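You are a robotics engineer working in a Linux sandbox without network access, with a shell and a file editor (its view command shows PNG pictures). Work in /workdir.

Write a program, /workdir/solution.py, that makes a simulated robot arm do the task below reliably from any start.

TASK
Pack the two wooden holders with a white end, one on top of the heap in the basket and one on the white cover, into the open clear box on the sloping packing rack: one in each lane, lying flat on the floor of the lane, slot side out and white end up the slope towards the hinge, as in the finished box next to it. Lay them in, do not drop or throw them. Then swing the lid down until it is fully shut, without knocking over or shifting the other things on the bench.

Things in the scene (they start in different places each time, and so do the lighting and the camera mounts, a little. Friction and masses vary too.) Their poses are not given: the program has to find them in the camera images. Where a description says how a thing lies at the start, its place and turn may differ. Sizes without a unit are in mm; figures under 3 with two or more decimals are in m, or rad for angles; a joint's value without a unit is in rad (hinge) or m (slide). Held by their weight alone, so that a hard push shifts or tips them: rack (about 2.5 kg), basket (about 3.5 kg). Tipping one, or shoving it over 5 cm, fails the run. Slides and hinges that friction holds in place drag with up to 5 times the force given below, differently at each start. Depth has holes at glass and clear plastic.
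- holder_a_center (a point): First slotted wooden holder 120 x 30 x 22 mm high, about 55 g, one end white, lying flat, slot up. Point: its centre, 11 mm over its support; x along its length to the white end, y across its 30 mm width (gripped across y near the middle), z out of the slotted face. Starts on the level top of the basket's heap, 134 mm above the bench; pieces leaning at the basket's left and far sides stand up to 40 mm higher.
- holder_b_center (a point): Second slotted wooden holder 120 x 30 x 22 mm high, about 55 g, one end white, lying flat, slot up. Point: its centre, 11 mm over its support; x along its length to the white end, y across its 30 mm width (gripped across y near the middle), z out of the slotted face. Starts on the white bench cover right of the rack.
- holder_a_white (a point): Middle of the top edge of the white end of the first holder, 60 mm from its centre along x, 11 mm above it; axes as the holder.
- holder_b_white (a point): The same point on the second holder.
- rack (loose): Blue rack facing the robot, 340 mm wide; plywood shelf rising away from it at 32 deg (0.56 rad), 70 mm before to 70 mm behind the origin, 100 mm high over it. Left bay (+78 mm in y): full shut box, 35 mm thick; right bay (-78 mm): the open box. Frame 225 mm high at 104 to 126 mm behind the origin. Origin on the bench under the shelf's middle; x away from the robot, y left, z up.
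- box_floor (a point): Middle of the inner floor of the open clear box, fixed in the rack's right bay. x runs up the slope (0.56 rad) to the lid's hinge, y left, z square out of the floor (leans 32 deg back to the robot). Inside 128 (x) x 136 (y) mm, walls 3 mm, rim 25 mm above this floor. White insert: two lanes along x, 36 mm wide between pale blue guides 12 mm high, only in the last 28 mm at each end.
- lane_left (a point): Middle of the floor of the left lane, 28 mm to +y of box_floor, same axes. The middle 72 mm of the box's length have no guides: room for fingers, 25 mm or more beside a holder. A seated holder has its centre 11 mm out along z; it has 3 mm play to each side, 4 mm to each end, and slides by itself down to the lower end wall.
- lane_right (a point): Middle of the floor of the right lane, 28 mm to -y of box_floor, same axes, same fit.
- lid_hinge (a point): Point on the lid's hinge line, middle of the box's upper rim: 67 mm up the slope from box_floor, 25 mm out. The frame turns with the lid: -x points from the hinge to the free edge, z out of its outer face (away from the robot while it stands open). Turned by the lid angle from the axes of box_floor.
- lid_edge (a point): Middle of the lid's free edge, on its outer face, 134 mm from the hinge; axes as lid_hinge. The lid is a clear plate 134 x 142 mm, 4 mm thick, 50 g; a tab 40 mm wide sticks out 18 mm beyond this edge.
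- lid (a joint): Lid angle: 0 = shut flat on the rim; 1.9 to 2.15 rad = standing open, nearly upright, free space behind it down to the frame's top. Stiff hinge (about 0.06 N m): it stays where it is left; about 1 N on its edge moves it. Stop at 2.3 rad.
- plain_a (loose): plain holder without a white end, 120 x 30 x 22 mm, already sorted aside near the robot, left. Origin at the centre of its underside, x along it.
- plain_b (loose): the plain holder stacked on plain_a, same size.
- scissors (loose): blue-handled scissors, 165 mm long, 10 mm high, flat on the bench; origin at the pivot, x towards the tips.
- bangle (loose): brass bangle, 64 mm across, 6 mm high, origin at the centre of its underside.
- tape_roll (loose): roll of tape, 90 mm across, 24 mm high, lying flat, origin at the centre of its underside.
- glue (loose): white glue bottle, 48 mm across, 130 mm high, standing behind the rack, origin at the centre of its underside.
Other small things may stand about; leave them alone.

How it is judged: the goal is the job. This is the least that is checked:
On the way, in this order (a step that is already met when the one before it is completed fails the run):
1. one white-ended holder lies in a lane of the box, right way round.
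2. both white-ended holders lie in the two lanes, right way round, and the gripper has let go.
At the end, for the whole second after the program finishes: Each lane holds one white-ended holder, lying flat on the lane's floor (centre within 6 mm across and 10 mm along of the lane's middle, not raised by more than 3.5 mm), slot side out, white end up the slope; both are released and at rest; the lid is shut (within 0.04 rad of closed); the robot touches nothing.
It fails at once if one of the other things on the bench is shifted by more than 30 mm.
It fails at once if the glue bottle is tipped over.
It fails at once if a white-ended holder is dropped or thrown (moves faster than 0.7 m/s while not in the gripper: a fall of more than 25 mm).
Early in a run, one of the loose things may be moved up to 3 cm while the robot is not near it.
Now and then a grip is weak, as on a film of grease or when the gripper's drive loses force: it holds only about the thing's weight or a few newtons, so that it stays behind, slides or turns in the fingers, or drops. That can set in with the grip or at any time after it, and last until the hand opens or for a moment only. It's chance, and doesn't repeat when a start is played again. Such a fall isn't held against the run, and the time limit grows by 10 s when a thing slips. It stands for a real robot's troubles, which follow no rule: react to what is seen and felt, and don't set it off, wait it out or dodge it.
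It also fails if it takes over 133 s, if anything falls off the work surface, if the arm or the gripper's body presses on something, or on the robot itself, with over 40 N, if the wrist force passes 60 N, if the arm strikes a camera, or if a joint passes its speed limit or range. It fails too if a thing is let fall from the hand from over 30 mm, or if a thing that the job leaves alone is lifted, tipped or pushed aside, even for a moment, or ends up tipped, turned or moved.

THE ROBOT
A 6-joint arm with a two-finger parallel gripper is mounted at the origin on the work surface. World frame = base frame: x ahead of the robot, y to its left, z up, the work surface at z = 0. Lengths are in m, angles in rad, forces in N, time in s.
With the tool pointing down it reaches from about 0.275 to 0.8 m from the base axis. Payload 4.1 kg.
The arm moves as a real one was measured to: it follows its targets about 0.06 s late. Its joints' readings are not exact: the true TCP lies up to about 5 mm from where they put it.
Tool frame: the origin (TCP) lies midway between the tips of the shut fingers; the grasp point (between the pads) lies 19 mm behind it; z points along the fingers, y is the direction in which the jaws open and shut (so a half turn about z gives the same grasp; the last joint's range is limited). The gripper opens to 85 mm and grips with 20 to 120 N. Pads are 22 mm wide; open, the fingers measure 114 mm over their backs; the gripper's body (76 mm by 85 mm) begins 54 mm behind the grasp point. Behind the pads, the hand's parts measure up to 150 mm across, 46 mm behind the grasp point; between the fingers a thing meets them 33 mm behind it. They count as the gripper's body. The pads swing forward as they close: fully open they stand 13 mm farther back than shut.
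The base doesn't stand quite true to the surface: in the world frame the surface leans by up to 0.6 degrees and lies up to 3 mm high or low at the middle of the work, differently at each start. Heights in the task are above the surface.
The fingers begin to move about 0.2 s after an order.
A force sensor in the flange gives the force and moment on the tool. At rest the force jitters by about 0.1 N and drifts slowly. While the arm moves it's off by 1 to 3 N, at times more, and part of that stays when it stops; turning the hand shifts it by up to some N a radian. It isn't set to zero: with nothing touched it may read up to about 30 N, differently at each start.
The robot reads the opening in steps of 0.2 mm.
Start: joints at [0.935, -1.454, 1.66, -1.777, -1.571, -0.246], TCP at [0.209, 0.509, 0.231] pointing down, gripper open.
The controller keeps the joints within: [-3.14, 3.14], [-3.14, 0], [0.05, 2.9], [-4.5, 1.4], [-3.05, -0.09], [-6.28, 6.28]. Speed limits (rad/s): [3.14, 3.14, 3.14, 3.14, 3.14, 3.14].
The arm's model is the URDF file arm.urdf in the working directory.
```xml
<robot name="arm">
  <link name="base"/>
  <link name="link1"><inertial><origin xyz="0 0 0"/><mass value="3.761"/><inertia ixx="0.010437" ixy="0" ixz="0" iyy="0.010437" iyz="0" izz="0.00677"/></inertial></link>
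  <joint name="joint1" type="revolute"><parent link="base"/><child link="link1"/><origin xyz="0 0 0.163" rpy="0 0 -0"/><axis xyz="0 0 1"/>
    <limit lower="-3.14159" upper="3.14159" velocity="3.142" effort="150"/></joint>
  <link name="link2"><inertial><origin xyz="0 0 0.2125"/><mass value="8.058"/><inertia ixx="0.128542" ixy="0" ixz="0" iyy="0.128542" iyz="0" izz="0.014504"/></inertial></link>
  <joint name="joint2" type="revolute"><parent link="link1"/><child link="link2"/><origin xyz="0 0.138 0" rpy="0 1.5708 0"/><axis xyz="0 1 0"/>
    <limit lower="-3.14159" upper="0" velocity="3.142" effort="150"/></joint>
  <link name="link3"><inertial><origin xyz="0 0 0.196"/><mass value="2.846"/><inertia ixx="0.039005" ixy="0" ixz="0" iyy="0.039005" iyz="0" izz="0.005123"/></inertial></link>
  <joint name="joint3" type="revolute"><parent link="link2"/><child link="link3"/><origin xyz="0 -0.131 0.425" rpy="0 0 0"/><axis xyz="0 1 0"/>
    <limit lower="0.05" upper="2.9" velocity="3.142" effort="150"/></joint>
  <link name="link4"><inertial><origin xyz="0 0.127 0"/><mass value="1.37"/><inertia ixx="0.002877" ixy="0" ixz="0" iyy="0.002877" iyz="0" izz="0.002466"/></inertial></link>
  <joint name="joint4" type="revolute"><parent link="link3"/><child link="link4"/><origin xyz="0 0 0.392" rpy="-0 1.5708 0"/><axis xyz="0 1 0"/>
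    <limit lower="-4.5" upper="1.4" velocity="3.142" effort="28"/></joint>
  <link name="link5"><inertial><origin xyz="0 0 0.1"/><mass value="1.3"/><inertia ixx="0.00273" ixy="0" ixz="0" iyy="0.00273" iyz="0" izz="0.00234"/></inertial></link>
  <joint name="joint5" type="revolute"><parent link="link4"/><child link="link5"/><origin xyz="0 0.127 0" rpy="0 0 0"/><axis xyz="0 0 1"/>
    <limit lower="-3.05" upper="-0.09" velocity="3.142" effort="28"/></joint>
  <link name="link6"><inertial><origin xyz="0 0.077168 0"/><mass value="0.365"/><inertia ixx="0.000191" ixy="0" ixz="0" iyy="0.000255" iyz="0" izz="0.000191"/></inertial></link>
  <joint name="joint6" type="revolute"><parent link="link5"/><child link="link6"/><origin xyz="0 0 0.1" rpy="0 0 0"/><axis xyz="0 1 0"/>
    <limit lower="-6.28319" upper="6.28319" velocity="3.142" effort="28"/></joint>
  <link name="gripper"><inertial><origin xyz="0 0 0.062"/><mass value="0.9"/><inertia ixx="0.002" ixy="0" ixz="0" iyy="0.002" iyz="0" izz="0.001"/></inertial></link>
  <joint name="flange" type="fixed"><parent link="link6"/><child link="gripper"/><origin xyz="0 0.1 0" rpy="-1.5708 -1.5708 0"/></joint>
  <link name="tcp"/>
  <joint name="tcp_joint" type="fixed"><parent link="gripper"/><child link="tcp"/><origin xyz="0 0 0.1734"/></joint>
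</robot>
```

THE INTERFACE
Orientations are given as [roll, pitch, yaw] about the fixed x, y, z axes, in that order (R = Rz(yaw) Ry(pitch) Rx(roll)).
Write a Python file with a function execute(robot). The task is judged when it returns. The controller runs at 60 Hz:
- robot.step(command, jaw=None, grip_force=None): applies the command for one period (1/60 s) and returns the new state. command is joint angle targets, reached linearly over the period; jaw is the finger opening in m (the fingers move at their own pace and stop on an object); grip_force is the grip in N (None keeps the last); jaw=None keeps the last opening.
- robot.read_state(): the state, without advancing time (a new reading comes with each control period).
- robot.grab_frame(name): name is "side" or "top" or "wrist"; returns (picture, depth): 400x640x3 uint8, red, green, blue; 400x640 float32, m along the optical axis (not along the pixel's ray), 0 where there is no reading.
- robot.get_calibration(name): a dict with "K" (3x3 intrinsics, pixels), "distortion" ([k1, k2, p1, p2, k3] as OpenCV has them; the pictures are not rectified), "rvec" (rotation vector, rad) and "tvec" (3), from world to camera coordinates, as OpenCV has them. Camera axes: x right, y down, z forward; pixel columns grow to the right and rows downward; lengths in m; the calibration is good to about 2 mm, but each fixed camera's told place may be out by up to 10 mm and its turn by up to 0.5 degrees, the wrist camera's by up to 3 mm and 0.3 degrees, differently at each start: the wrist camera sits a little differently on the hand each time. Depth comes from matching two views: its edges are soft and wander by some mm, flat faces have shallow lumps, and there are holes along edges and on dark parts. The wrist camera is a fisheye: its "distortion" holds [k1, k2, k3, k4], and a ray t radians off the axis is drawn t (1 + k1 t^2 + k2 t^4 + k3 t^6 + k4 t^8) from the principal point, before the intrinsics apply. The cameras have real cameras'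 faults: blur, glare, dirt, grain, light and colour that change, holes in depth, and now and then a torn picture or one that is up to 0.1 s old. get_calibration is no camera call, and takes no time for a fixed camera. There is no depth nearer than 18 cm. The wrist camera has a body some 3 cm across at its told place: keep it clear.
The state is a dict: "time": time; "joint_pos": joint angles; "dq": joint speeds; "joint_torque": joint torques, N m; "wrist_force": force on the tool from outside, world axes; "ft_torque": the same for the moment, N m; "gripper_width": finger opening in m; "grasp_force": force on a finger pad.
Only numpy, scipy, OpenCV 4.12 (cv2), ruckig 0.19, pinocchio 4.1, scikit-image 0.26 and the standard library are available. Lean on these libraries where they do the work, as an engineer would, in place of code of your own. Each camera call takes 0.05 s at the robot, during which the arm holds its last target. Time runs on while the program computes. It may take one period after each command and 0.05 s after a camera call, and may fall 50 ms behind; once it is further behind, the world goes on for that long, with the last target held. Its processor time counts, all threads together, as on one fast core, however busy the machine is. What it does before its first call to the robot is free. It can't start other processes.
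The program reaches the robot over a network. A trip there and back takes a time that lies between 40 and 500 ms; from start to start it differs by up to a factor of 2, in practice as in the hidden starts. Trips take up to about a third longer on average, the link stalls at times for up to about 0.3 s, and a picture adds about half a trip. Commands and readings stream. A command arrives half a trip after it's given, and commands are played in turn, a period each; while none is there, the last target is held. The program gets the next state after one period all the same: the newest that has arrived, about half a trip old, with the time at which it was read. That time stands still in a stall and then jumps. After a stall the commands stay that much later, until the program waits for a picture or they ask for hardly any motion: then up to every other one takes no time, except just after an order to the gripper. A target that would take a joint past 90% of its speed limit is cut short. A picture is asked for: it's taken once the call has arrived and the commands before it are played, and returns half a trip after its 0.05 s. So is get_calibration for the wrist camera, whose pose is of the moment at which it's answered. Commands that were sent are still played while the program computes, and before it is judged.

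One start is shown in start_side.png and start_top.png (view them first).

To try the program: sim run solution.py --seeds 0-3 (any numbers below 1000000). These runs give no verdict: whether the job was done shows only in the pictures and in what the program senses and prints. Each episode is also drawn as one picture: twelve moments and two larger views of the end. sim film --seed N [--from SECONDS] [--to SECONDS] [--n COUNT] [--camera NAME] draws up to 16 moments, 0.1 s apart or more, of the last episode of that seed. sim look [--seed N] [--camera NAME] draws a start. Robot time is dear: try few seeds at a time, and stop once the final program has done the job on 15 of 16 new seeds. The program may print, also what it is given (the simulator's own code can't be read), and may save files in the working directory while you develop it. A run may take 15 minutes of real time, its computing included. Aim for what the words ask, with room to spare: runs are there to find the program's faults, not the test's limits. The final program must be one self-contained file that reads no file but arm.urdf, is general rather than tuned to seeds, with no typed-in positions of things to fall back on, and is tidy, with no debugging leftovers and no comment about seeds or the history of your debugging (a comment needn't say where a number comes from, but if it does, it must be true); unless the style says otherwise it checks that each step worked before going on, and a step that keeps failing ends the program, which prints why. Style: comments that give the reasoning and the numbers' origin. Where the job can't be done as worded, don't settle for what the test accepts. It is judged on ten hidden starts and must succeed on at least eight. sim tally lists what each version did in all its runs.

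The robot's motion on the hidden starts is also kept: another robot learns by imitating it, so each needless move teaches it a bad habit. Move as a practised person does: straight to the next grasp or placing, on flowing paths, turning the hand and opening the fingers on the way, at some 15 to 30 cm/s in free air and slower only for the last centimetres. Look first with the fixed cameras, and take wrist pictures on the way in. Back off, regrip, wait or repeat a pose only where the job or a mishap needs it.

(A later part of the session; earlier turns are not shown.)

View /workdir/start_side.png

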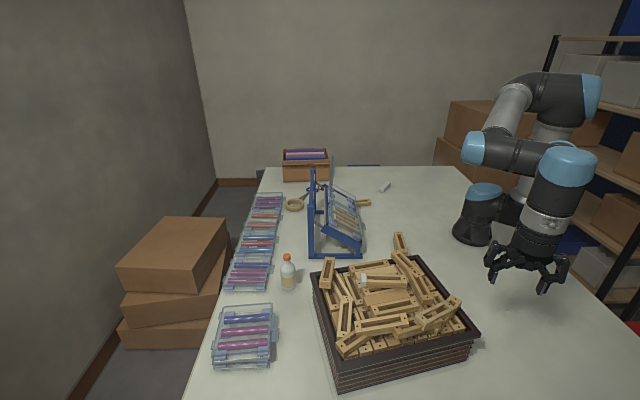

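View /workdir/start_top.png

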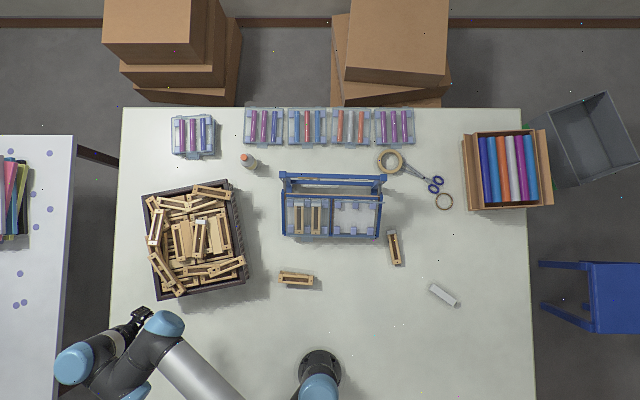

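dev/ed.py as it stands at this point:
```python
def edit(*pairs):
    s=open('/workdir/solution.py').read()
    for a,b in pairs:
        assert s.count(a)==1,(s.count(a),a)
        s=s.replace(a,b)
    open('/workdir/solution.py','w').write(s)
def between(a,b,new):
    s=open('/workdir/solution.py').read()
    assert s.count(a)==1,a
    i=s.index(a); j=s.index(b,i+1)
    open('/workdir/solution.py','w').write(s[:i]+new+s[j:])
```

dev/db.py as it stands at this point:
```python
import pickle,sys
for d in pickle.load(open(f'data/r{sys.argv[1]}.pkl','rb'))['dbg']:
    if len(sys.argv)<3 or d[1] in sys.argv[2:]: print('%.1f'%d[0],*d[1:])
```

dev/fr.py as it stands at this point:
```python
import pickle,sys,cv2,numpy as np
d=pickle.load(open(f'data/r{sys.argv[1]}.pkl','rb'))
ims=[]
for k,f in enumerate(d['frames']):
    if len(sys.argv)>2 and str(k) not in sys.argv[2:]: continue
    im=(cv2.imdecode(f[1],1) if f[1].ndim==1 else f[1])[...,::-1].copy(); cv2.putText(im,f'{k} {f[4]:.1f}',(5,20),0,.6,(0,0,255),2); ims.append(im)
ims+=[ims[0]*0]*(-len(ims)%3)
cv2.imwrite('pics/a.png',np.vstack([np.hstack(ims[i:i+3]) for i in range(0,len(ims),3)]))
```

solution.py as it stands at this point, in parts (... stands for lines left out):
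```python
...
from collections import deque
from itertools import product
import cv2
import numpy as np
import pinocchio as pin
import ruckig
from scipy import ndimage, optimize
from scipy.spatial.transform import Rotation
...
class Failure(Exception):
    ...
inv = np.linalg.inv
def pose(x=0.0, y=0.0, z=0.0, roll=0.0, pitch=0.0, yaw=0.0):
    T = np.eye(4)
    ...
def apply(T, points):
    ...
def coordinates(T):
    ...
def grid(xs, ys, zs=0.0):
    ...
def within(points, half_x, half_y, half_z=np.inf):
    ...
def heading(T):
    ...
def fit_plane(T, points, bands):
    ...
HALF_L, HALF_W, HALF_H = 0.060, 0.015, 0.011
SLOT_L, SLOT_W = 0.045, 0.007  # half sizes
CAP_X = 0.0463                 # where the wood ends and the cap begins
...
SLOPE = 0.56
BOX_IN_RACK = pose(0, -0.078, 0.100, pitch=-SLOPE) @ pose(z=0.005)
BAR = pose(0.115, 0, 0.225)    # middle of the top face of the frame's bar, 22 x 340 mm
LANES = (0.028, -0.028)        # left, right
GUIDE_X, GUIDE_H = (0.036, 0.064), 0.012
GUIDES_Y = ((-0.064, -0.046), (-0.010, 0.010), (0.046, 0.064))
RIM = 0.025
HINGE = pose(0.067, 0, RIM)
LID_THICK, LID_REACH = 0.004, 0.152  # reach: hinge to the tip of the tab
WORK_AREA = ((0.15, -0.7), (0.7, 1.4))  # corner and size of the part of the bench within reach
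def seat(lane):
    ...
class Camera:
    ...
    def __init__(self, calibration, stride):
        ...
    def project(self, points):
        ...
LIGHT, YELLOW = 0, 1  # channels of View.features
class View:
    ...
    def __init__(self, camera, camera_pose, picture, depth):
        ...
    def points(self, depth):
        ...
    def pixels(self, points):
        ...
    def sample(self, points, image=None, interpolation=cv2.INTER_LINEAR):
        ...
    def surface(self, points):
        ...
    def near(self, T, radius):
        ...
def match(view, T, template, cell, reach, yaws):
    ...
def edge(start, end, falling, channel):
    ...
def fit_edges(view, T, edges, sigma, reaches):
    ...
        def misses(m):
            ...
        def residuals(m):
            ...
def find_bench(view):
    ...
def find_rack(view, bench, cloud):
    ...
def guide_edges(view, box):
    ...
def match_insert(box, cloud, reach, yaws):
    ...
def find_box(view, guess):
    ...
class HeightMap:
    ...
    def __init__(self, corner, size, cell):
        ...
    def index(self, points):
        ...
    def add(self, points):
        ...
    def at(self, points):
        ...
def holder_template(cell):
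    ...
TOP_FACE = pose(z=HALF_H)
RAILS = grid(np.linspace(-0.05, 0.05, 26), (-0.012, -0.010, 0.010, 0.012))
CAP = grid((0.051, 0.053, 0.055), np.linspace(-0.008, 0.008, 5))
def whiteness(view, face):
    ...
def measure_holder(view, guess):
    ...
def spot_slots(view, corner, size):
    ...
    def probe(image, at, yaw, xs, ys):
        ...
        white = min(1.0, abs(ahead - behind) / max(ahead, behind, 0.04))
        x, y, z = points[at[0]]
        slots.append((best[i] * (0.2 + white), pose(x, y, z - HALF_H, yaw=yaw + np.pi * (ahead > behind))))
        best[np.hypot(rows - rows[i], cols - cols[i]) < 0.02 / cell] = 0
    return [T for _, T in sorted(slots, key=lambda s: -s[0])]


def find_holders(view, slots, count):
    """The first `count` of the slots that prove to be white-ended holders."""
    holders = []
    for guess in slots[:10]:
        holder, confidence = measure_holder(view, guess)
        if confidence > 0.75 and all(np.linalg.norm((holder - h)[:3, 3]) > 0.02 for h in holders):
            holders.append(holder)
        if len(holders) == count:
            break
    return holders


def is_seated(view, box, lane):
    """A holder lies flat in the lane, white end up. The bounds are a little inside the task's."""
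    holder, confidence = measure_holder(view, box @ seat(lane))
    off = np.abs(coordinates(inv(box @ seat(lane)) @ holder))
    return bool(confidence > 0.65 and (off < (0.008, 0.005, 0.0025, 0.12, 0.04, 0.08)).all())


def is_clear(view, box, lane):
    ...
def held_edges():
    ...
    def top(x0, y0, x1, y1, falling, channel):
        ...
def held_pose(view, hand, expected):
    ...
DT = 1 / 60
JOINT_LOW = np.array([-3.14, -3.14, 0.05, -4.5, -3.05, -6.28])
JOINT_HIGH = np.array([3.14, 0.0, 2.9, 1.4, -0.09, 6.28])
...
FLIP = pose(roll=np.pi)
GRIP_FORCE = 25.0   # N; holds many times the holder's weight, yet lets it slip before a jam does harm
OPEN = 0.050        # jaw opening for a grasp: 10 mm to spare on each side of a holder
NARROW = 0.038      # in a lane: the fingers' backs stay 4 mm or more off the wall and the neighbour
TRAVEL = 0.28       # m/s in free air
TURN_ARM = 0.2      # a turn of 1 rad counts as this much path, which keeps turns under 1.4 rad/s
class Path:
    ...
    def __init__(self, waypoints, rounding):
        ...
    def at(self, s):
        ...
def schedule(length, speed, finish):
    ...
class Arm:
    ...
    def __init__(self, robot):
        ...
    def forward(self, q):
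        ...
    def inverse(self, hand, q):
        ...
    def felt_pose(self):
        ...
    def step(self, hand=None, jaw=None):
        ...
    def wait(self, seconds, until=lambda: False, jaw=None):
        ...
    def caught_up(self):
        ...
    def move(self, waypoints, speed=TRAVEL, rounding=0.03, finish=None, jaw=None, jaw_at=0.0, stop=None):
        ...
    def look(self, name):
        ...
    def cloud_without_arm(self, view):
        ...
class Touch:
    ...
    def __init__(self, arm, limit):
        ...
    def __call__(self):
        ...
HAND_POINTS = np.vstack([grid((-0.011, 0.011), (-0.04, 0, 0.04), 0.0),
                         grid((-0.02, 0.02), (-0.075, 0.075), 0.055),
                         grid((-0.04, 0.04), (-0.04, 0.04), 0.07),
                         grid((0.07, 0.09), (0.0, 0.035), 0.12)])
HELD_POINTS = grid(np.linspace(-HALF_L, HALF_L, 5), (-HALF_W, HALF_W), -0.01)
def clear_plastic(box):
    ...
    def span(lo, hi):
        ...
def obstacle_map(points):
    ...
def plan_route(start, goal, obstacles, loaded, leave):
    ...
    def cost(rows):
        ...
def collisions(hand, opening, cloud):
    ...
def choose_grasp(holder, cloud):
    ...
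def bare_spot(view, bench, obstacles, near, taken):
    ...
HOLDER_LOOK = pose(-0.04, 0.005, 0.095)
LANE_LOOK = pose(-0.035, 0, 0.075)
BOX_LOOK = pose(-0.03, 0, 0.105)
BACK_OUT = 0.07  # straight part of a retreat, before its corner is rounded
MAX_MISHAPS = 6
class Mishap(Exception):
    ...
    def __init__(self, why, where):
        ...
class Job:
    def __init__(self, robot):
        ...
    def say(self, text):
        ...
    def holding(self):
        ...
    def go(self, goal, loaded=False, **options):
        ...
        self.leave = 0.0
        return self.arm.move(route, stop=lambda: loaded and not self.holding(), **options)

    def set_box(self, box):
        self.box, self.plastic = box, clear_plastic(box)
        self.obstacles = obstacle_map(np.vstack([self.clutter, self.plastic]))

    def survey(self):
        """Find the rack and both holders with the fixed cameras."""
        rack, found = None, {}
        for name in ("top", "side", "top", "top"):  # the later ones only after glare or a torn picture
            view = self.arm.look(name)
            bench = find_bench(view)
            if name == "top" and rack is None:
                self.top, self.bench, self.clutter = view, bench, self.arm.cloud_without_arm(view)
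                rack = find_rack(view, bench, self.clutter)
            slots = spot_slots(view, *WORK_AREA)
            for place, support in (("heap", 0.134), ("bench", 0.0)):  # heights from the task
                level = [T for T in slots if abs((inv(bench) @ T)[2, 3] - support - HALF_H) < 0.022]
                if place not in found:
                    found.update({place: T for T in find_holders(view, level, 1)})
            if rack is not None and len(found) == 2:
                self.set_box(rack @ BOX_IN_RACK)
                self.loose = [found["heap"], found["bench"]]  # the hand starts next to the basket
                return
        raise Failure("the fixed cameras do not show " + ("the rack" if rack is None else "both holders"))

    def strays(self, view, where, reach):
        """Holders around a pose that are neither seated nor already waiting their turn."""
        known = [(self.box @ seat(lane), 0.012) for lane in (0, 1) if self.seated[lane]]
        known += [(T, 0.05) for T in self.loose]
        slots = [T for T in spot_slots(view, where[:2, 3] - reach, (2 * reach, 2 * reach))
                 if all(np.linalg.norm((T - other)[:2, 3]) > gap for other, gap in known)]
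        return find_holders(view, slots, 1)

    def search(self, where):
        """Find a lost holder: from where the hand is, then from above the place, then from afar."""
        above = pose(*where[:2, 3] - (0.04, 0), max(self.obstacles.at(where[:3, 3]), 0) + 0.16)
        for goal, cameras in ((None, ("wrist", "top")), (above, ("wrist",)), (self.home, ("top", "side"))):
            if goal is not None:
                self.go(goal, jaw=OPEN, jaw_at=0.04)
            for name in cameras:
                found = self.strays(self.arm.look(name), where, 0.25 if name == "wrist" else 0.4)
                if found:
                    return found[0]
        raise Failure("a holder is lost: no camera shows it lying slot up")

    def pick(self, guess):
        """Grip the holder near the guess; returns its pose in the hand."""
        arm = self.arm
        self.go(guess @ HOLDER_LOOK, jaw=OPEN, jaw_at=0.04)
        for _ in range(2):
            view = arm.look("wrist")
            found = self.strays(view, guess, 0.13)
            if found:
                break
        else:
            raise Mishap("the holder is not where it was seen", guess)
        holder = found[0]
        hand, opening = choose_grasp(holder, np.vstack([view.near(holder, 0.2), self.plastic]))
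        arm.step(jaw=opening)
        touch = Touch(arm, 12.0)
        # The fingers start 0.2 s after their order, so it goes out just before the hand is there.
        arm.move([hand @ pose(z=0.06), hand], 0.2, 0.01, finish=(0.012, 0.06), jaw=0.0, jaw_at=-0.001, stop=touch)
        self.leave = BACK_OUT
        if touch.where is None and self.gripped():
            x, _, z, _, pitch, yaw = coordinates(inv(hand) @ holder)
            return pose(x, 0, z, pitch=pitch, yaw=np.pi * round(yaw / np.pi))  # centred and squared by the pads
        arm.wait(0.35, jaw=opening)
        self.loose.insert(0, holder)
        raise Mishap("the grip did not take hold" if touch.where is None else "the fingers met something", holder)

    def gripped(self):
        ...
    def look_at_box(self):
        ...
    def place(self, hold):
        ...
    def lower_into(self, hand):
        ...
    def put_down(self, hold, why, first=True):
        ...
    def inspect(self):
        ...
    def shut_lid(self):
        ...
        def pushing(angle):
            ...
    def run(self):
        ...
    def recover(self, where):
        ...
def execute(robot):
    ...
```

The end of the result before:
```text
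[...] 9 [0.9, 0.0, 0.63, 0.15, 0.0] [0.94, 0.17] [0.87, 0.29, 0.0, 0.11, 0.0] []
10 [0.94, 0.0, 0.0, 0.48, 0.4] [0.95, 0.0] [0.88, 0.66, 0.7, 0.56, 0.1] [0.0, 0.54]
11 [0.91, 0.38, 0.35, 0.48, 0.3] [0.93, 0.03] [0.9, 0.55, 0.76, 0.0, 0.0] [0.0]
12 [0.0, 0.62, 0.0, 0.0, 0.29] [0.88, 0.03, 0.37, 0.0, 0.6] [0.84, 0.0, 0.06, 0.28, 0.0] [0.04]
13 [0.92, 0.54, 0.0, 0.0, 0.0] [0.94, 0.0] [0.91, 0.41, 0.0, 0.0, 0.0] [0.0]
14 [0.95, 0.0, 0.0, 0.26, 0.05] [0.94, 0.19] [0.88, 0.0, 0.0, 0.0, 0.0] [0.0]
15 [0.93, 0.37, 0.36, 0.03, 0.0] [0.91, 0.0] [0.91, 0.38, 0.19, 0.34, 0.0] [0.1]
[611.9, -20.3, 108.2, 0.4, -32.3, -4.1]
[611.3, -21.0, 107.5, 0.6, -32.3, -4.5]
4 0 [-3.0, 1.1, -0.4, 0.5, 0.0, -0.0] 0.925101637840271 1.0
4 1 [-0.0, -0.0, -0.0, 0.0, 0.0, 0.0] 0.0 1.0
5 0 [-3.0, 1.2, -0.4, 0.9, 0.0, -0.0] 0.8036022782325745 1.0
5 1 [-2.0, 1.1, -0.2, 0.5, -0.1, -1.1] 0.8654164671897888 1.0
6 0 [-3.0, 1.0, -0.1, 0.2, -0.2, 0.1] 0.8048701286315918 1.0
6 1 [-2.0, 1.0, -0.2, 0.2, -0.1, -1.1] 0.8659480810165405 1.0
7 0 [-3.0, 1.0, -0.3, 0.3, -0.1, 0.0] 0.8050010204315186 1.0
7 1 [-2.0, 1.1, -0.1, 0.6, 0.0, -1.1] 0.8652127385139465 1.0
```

```bash
cd /workdir; python3 - <<'E'
import sys; sys.path.insert(0,'dev')
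from ed import *
between('def find_holders','def is_seated','''SURE = 0.78  # in saved pictures real holders scored over 0.8, and other things mostly under 0.7


def best_holder(view, slots):
    """(pose, confidence) of the first slot that is surely a white-ended holder, else of the best."""
    best = (None, 0.0)
    for guess in slots[:10]:
        best = max(best, measure_holder(view, guess), key=lambda found: found[1])
        if best[1] > SURE:
            break
    return best


''')
between('    def survey','    def search','''    def survey(self):
        """Find the rack and both holders with the fixed cameras."""
        supports = (0.134, 0.0)  # the heap's top (task), next to which the hand starts, and the bench
        rack, found = None, [(None, 0.0)] * 2
        for name in ("top", "side", "top"):  # the later ones only after glare or a torn picture
            view = self.arm.look(name)
            bench = find_bench(view)
            if name == "top" and rack is None:
                self.top, self.bench, self.clutter = view, bench, self.arm.cloud_without_arm(view)
                rack = find_rack(view, bench, self.clutter)
            slots = spot_slots(view, *WORK_AREA)
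            for n, support in enumerate(supports):
                if found[n][1] <= SURE:
                    level = [T for T in slots if abs((inv(bench) @ T)[2, 3] - support - HALF_H) < 0.022]
                    found[n] = max(found[n], best_holder(view, level), key=lambda f: f[1])
            if rack is not None and min(confidence for _, confidence in found) > SURE:
                break
        self.loose = [T for T, _ in found]  # a doubtful one will do: the wrist camera checks it
        if rack is None or any(T is None for T in self.loose):
            raise Failure("the fixed cameras do not show " + ("the rack" if rack is None else "both holders"))
        self.set_box(rack @ BOX_IN_RACK)

    def stray(self, view, where, reach):
        """A holder around a pose that is neither seated nor waiting its turn; or None."""
        known = [(self.box @ seat(lane), 0.012) for lane in (0, 1) if self.seated[lane]]
        known += [(T, 0.05) for T in self.loose]
        slots = [T for T in spot_slots(view, where[:2, 3] - reach, (2 * reach, 2 * reach))
                 if all(np.linalg.norm((T - other)[:2, 3]) > gap for other, gap in known)]
        holder, confidence = best_holder(view, slots)
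        return holder if confidence > SURE - 0.06 else None  # glare or a finger in front costs a little

''')
edit(('''                found = self.strays(self.arm.look(name), where, 0.25 if name == "wrist" else 0.4)
                if found:
                    return found[0]''','''                holder = self.stray(self.arm.look(name), where, 0.25 if name == "wrist" else 0.4)
                if holder is not None:
                    return holder'''),
('''            found = self.strays(view, guess, 0.13)
            if found:''','''            holder = self.stray(view, guess, 0.13)
            if holder is not None:'''),("        holder = found[0]\n",""))
E
cat solution.py dev/rec.py > dev/try.py; sim run dev/try.py --seeds 6-11 | grep -v "drawn\|printed"
```

```text
seed 6: ran (31.06 s, 0.46 s of it while the program computed)
  peaks (forces smoothed over 0.04 s; joint_speed as a share of its limit): {'wrist_N': 22.69, 'joint_speed': 0.45}
     10.9 s  laid a holder in the left lane
     20.6 s  laid a holder in the right lane
     29.3 s  lid shut: felt the rim -1.8 mm from where it was seen
    saved r9
seed 7: ran (31.77 s, 0.43 s of it while the program computed)
  peaks (forces smoothed over 0.04 s; joint_speed as a share of its limit): {'wrist_N': 25.77, 'joint_speed': 0.43}
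     11.9 s  laid a holder in the left lane
     21.8 s  laid a holder in the right lane
     30.0 s  lid shut: felt the rim +1.0 mm from where it was seen
    saved r6
seed 8: ran (30.5 s, 0.45 s of it while the program computed)
  peaks (forces smoothed over 0.04 s; joint_speed as a share of its limit): {'wrist_N': 20.99, 'joint_speed': 0.43}
     11.3 s  laid a holder in the right lane
     20.6 s  laid a holder in the left lane
     28.8 s  lid shut: felt the rim -0.7 mm from where it was seen
    saved r8
seed 9: ran (30.03 s, 0.42 s of it while the program computed)
  peaks (forces smoothed over 0.04 s; joint_speed as a share of its limit): {'wrist_N': 19.99, 'joint_speed': 0.5}
     10.6 s  laid a holder in the right lane
     20.5 s  laid a holder in the left lane
     28.4 s  lid shut: felt the rim -0.6 mm from where it was seen
    saved r7
seed 10: ran (28.62 s, 0.42 s of it while the program computed)
  peaks (forces smoothed over 0.04 s; joint_speed as a share of its limit): {'wrist_N': 18.24, 'joint_speed': 0.48}
     10.0 s  laid a holder in the left lane
     19.4 s  laid a holder in the right lane
     26.9 s  lid shut: felt the rim +0.9 mm from where it was seen
    saved r11
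seed 11: ran (29.67 s, 0.39 s of it while the program computed)
  peaks (forces smoothed over 0.04 s; joint_speed as a share of its limit): {'wrist_N': 20.52, 'joint_speed': 0.47}
     10.8 s  laid a holder in the left lane
     20.1 s  laid a holder in the right lane
     28.0 s  lid shut: felt the rim -0.3 mm from where it was seen
    saved r10
6 run
```

```bash
cd /workdir; cat > dev/t5.py <<'E'
exec(open('dev/rp.py').read())
for r in (6,7,8,9,10,11):
    d,V=load(r)
    for v in V:
        if v.name=='wrist' and v.hand[2,2]<.9:
            box=find_box(v,v.hand@inv(LANE_LOOK))
            if box is None: continue
            for l in (0,1):
                p=apply(inv(box@pose(0,LANES[l],0)),v.cloud); p=p[within(p-(0,0,.033),.056,.012,.026)]
                if len(p)<500: print(r,round(v.t),l,len(p),(np.percentile(p,[5,50,95],axis=0).T*1000).round().tolist() if len(p) else '')
E
python3 dev/t5.py; for i in 6 7 8 9 10 11; do python3 dev/db.py $i held_pose choose_grasp fit_edges | tr '\n' ';' ; echo; python3 dev/db.py $i is_seated | tail -2; done
```

```bash
cd /workdir; sim film --seed 8 --from 21 --to 30.5 --n 16 --camera side; ls pics | tail -20
```

```text
6 8 0 12 [[23.0, 23.0, 24.0], [-11.0, -4.0, 5.0], [9.0, 12.0, 16.0]]
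6 8 1 1 [[-52.0, -52.0, -52.0], [11.0, 11.0, 11.0], [26.0, 26.0, 26.0]]
6 18 1 8 [[23.0, 23.0, 23.0], [-5.0, 3.0, 9.0], [8.0, 11.0, 28.0]]
7 8 0 29 [[-3.0, 21.0, 42.0], [-3.0, 4.0, 5.0], [8.0, 12.0, 25.0]]
7 8 1 15 [[-45.0, -29.0, 27.0], [-10.0, 3.0, 12.0], [8.0, 10.0, 32.0]]
7 18 0 209 [[-47.0, 7.0, 51.0], [-7.0, -6.0, -3.0], [7.0, 9.0, 11.0]]
7 18 1 6 [[35.0, 36.0, 36.0], [-10.0, 4.0, 7.0], [8.0, 9.0, 11.0]]
8 8 0 26 [[-24.0, 10.0, 12.0], [-10.0, 10.0, 12.0], [12.0, 29.0, 43.0]]
8 8 1 0 
8 18 0 4 [[22.0, 23.0, 23.0], [-8.0, 2.0, 3.0], [9.0, 15.0, 24.0]]
9 8 0 13 [[47.0, 48.0, 48.0], [-11.0, 2.0, 9.0], [8.0, 9.0, 13.0]]
9 8 1 0 
9 17 1 10 [[23.0, 23.0, 24.0], [-7.0, -1.0, 9.0], [8.0, 10.0, 30.0]]
10 8 0 13 [[-49.0, -23.0, 8.0], [-10.0, -6.0, 9.0], [22.0, 29.0, 55.0]]
10 8 1 0 
10 17 1 13 [[23.0, 23.0, 24.0], [-5.0, 3.0, 11.0], [8.0, 17.0, 33.0]]
11 7 0 7 [[23.0, 23.0, 24.0], [-10.0, -0.0, 4.0], [8.0, 20.0, 26.0]]
11 7 1 0 
11 17 1 3 [[23.0, 23.0, 25.0], [-9.0, -7.0, 7.0], [8.0, 8.0, 26.0]]
3.9 choose_grasp ([0.0, -0.1, -7.0, -0.6, 0.0, 0.0], 0.05, 3);9.3 fit_edges (75, 0.96);9.3 fit_edges (108, 1.0);9.3 fit_edges (108, 1.0);9.3 held_pose ([0.4, 2.0, 7.2, -0.0, -0.0, 0.2], [0.0, 0.0, 7.0, 0.0, -0.0, 0.0]);14.8 choose_grasp ([-0.0, -0.1, -7.0, -0.5, 0.0, 0.0], 0.05, 0);19.3 fit_edges (47, 0.87);19.3 fit_edges (108, 1.0);19.3 fit_edges (108, 0.94);19.3 held_pose ([0.8, 2.1, 7.5, -0.0, -0.1, 0.2], [0.0, 0.0, 7.0, 0.0, -0.0, 0.0]);
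23.7 is_seated (0, True, [-2.0, 0.0, -0.5, 0.1, 0.1, -0.0])
23.7 is_seated (1, True, [-2.0, -0.1, -0.4, -0.4, -0.0, 0.0])
3.5 choose_grasp ([-0.0, 0.0, -7.0, 0.1, 0.0, 0.0], 0.05, 2);8.3 fit_edges (58, 1.0);8.3 fit_edges (108, 0.91);8.3 fit_edges (108, 0.93);8.3 held_pose ([-0.7, 0.1, 6.5, 0.0, 0.0, 0.2], [0.0, 0.0, 7.0, 0.0, -0.0, 0.0]);13.5 choose_grasp ([-10.0, 0.3, -7.0, 2.1, 0.0, 0.0], 0.05, 4);18.3 fit_edges (67, 0.34);18.3 fit_edges (108, 0.95);18.3 fit_edges (108, 0.97);18.3 held_pose ([10.5, 0.1, 6.9, -0.0, 0.0, -0.0], [10.0, 0.0, 7.0, 0.0, -0.0, 0.0]);
22.0 is_seated (0, True, [-3.0, 1.0, -0.3, 0.2, -0.0, -0.0])
22.0 is_seated (1, True, [-3.0, 1.1, -0.3, 0.8, 0.0, 0.0])
3.8 choose_grasp ([-0.0, -0.1, -7.0, -1.0, 0.0, 0.0], 0.05, 0);8.8 fit_edges (71, 1.0);8.8 fit_edges (108, 1.0);8.8 fit_edges (108, 1.0);8.8 held_pose ([0.0, 2.3, 6.9, -0.0, -0.0, -0.2], [0.0, 0.0, 7.0, 0.0, -0.0, 0.0]);13.9 choose_grasp ([0.0, -0.0, -7.0, -0.2, 0.0, 0.0], 0.05, 1);18.4 fit_edges (41, 1.0);18.4 fit_edges (108, 1.0);18.4 fit_edges (108, 1.0);18.4 held_pose ([0.8, 2.3, 7.3, -0.0, -0.1, -0.2], [0.0, 0.0, 7.0, 0.0, -0.0, 0.0]);
22.2 is_seated (0, True, [-2.9, -0.1, -0.7, -0.4, -0.3, -0.0])
22.2 is_seated (1, True, [-3.0, 1.0, -1.0, -0.2, -0.1, 0.0])
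3.5 choose_grasp ([-10.0, -0.1, -7.0, -0.9, 0.0, 0.0], 0.05, 4);8.7 fit_edges (69, 0.97);8.7 fit_edges (108, 0.97);8.7 fit_edges (108, 0.96);8.7 held_pose ([11.1, 0.3, 6.9, 0.0, -0.0, -0.1], [10.0, 0.0, 7.0, 0.0, 0.0, 0.0]);13.8 choose_grasp ([0.0, -0.0, -2.0, -0.0, 0.0, 0.0], 0.05, 0);18.2 fit_edges (46, 0.87);18.2 fit_edges (108, 0.9);18.2 fit_edges (108, 0.93);18.2 held_pose ([0.4, 0.4, 2.0, -0.0, -0.0, 0.1], [0.0, 0.0, 2.0, 0.0, -0.0, 0.0]);
22.3 is_seated (0, True, [-2.9, 0.1, -0.3, 0.4, -0.3, 0.0])
22.3 is_seated (1, True, [-2.9, 1.1, -0.2, 0.3, -0.3, -0.0])
3.1 choose_grasp ([0.0, 0.1, -7.0, 0.6, -0.0, 0.0], 0.05, 0);8.4 fit_edges (83, 0.89);8.4 fit_edges (108, 0.93);8.4 fit_edges (108, 0.96);8.4 held_pose ([0.0, 0.6, 6.2, 0.0, 0.0, 0.0], [0.0, 0.0, 7.0, 0.0, -0.0, 0.0]);13.5 choose_grasp ([0.0, 0.1, -7.0, 0.7, 0.0, 0.0], 0.05, 3);17.9 fit_edges (47, 0.83);17.9 fit_edges (108, 0.94);17.9 fit_edges (108, 0.97);17.9 held_pose ([0.3, 0.6, 6.5, 0.0, 0.0, -0.0], [-0.0, 0.0, 7.0, 0.0, 0.0, 0.0]);
21.7 is_seated (0, True, [-2.9, 0.1, -0.1, 0.4, -0.3, -0.0])
21.7 is_seated (1, True, [-1.9, 1.0, -0.1, 0.0, -0.3, 0.0])
3.1 choose_grasp ([-0.0, -0.0, -7.0, -0.4, -0.0, 0.0], 0.05, 1);7.8 fit_edges (81, 0.9);7.8 fit_edges (108, 1.0);7.8 fit_edges (108, 1.0);7.8 held_pose ([0.4, 3.2, 6.2, 0.0, 0.1, 0.2], [0.0, 0.0, 7.0, 0.0, -0.0, 0.0]);12.9 choose_grasp ([0.0, 0.1, -7.0, 1.1, 0.0, 0.0], 0.05, 5);17.2 fit_edges (46, 0.87);17.2 fit_edges (108, 1.0);17.2 fit_edges (108, 1.0);17.2 held_pose ([0.9, 3.2, 6.7, -0.0, -0.0, -0.0], [0.0, 0.0, 7.0, 0.0, 0.0, 0.0]);
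21.0 is_seated (0, True, [-2.9, 1.3, -0.4, 1.3, -0.3, -0.0])
21.0 is_seated (1, True, [-2.0, 0.8, -0.3, -0.9, 0.0, -0.0])
```

```text
picture: /workdir/pics/part_0_8.png
b.png
film_17_0.png
film_18_0.png
film_19_1.png
film_23_2.png
film_23_3.png
film_23_4.png
film_23_5.png
film_29_10.png
film_29_11.png
film_29_6.png
film_29_7.png
film_29_8.png
film_29_9.png
look_1.png
look_2.png
part_0_8.png
side.png
top.png
wrist.png
```

View /workdir/pics/part_0_8.png

```bash
cd /workdir; cat > dev/t6.py <<'E'
exec(open('dev/rp.py').read())
ims=[]
for r,k in ((7,3),(9,1),(9,3),(7,4),(10,1),(11,3)):
    d,V=load(r); W=[v for v in V if v.name=='wrist']; v=W[k-1]
    im=v.im[...,::-1].copy()
    if k!=4:
        h,c=best_holder(v,spot_slots(v,(v.hand@inv(HOLDER_LOOK))[:2,3]-.13,(.26,.26))); print(r,k,fmt(h),c)
        x,y,z,ro,p,ya=coordinates(h); hand=pose(x,y,z,0,p,ya)@pose(z=-.007)
        P=v.near(h,.2); P=P[~within(apply(inv(h),P),.064,.019,.02)]
        p=apply(inv(hand),P); m=within(p,.014,.041)&(p[:,2]>0); print((p[m]*1000).round().tolist()[:20], collisions(hand,.05,P))
        for u in v.pixels(P[m]): cv2.circle(im,tuple(u.astype(int).tolist()),1,(0,0,255),-1)
    ims.append(im)
cv2.imwrite('pics/a.png',np.vstack([np.hstack(ims[i:i+3]) for i in (0,3)]))
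E
python3 dev/t6.py
```

View /workdir/pics/a.png

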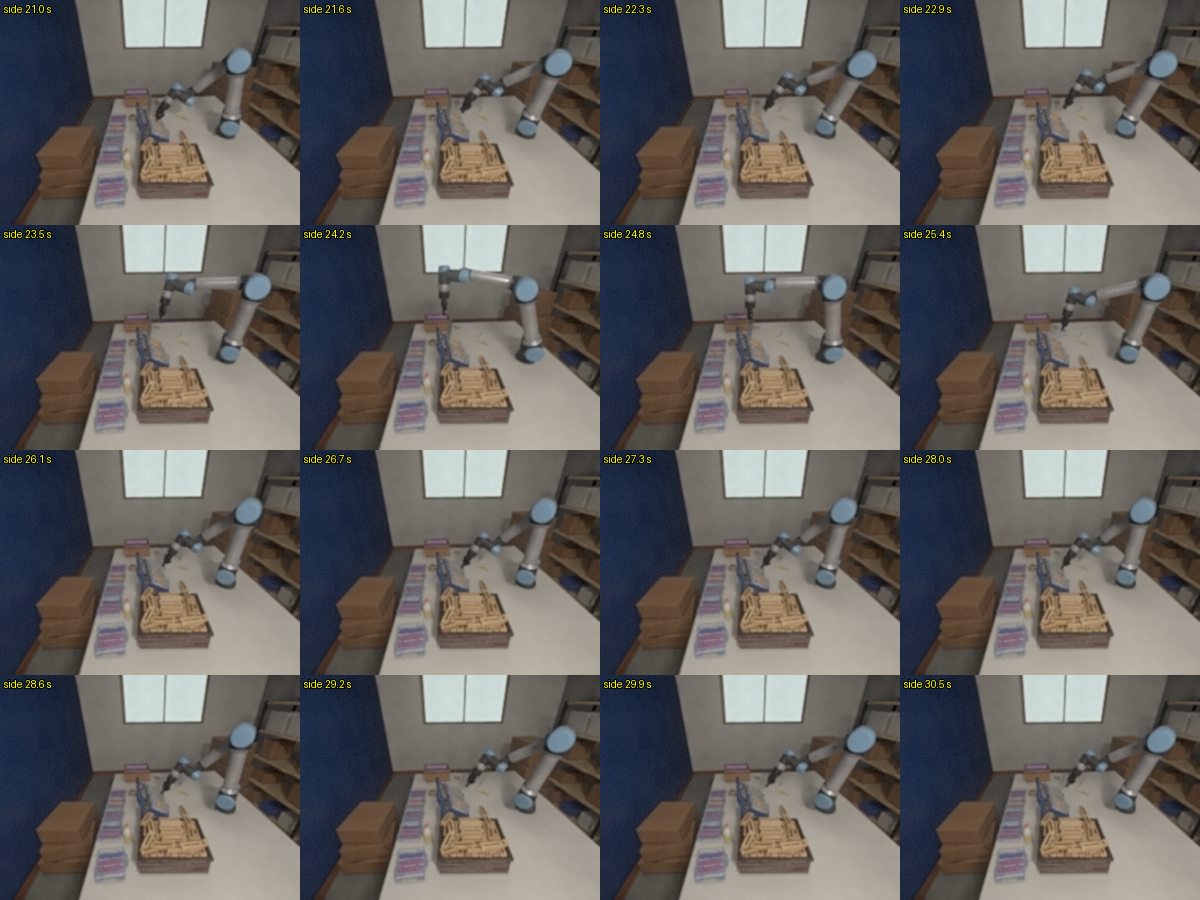

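```text
7 3 [472.3, -420.1, 15.7, -2.0, -0.8, -22.9] 0.9482796788215637
[[14.0, -20.0, 2.0], [12.0, -20.0, 3.0], [10.0, -20.0, 2.0], [9.0, -21.0, 1.0], [7.0, -21.0, 0.0], [5.0, -21.0, 1.0], [2.0, -21.0, 1.0], [-13.0, -19.0, 1.0]] 8
9 1 [504.3, 373.4, 152.7, 1.0, -0.1, 21.1] 0.9279245138168335
[[13.0, -20.0, 2.0], [12.0, -20.0, 3.0], [10.0, -19.0, 5.0], [7.0, -19.0, 6.0], [2.0, -22.0, 0.0], [-1.0, -20.0, 5.0], [-3.0, -20.0, 3.0], [-11.0, -19.0, 1.0]] 8
9 3 [370.5, -284.9, 17.7, 0.0, 0.5, 28.3] 0.8824814558029175
[[13.0, -20.0, 1.0], [11.0, -19.0, 2.0], [6.0, -19.0, 3.0], [5.0, -19.0, 2.0], [2.0, -19.0, 4.0], [-6.0, -19.0, 4.0], [-8.0, -19.0, 2.0], [-10.0, -19.0, 2.0]] 8
10 1 [455.1, 436.6, 142.7, -0.5, -0.3, 1.7] 0.929164469242096
[] 0
11 3 [397.5, -372.7, 13.4, -1.0, 0.1, -14.8] 0.9391554594039917
[[-10.0, -20.0, 1.0], [-12.0, -20.0, 2.0], [-14.0, -20.0, 0.0]] 5
```

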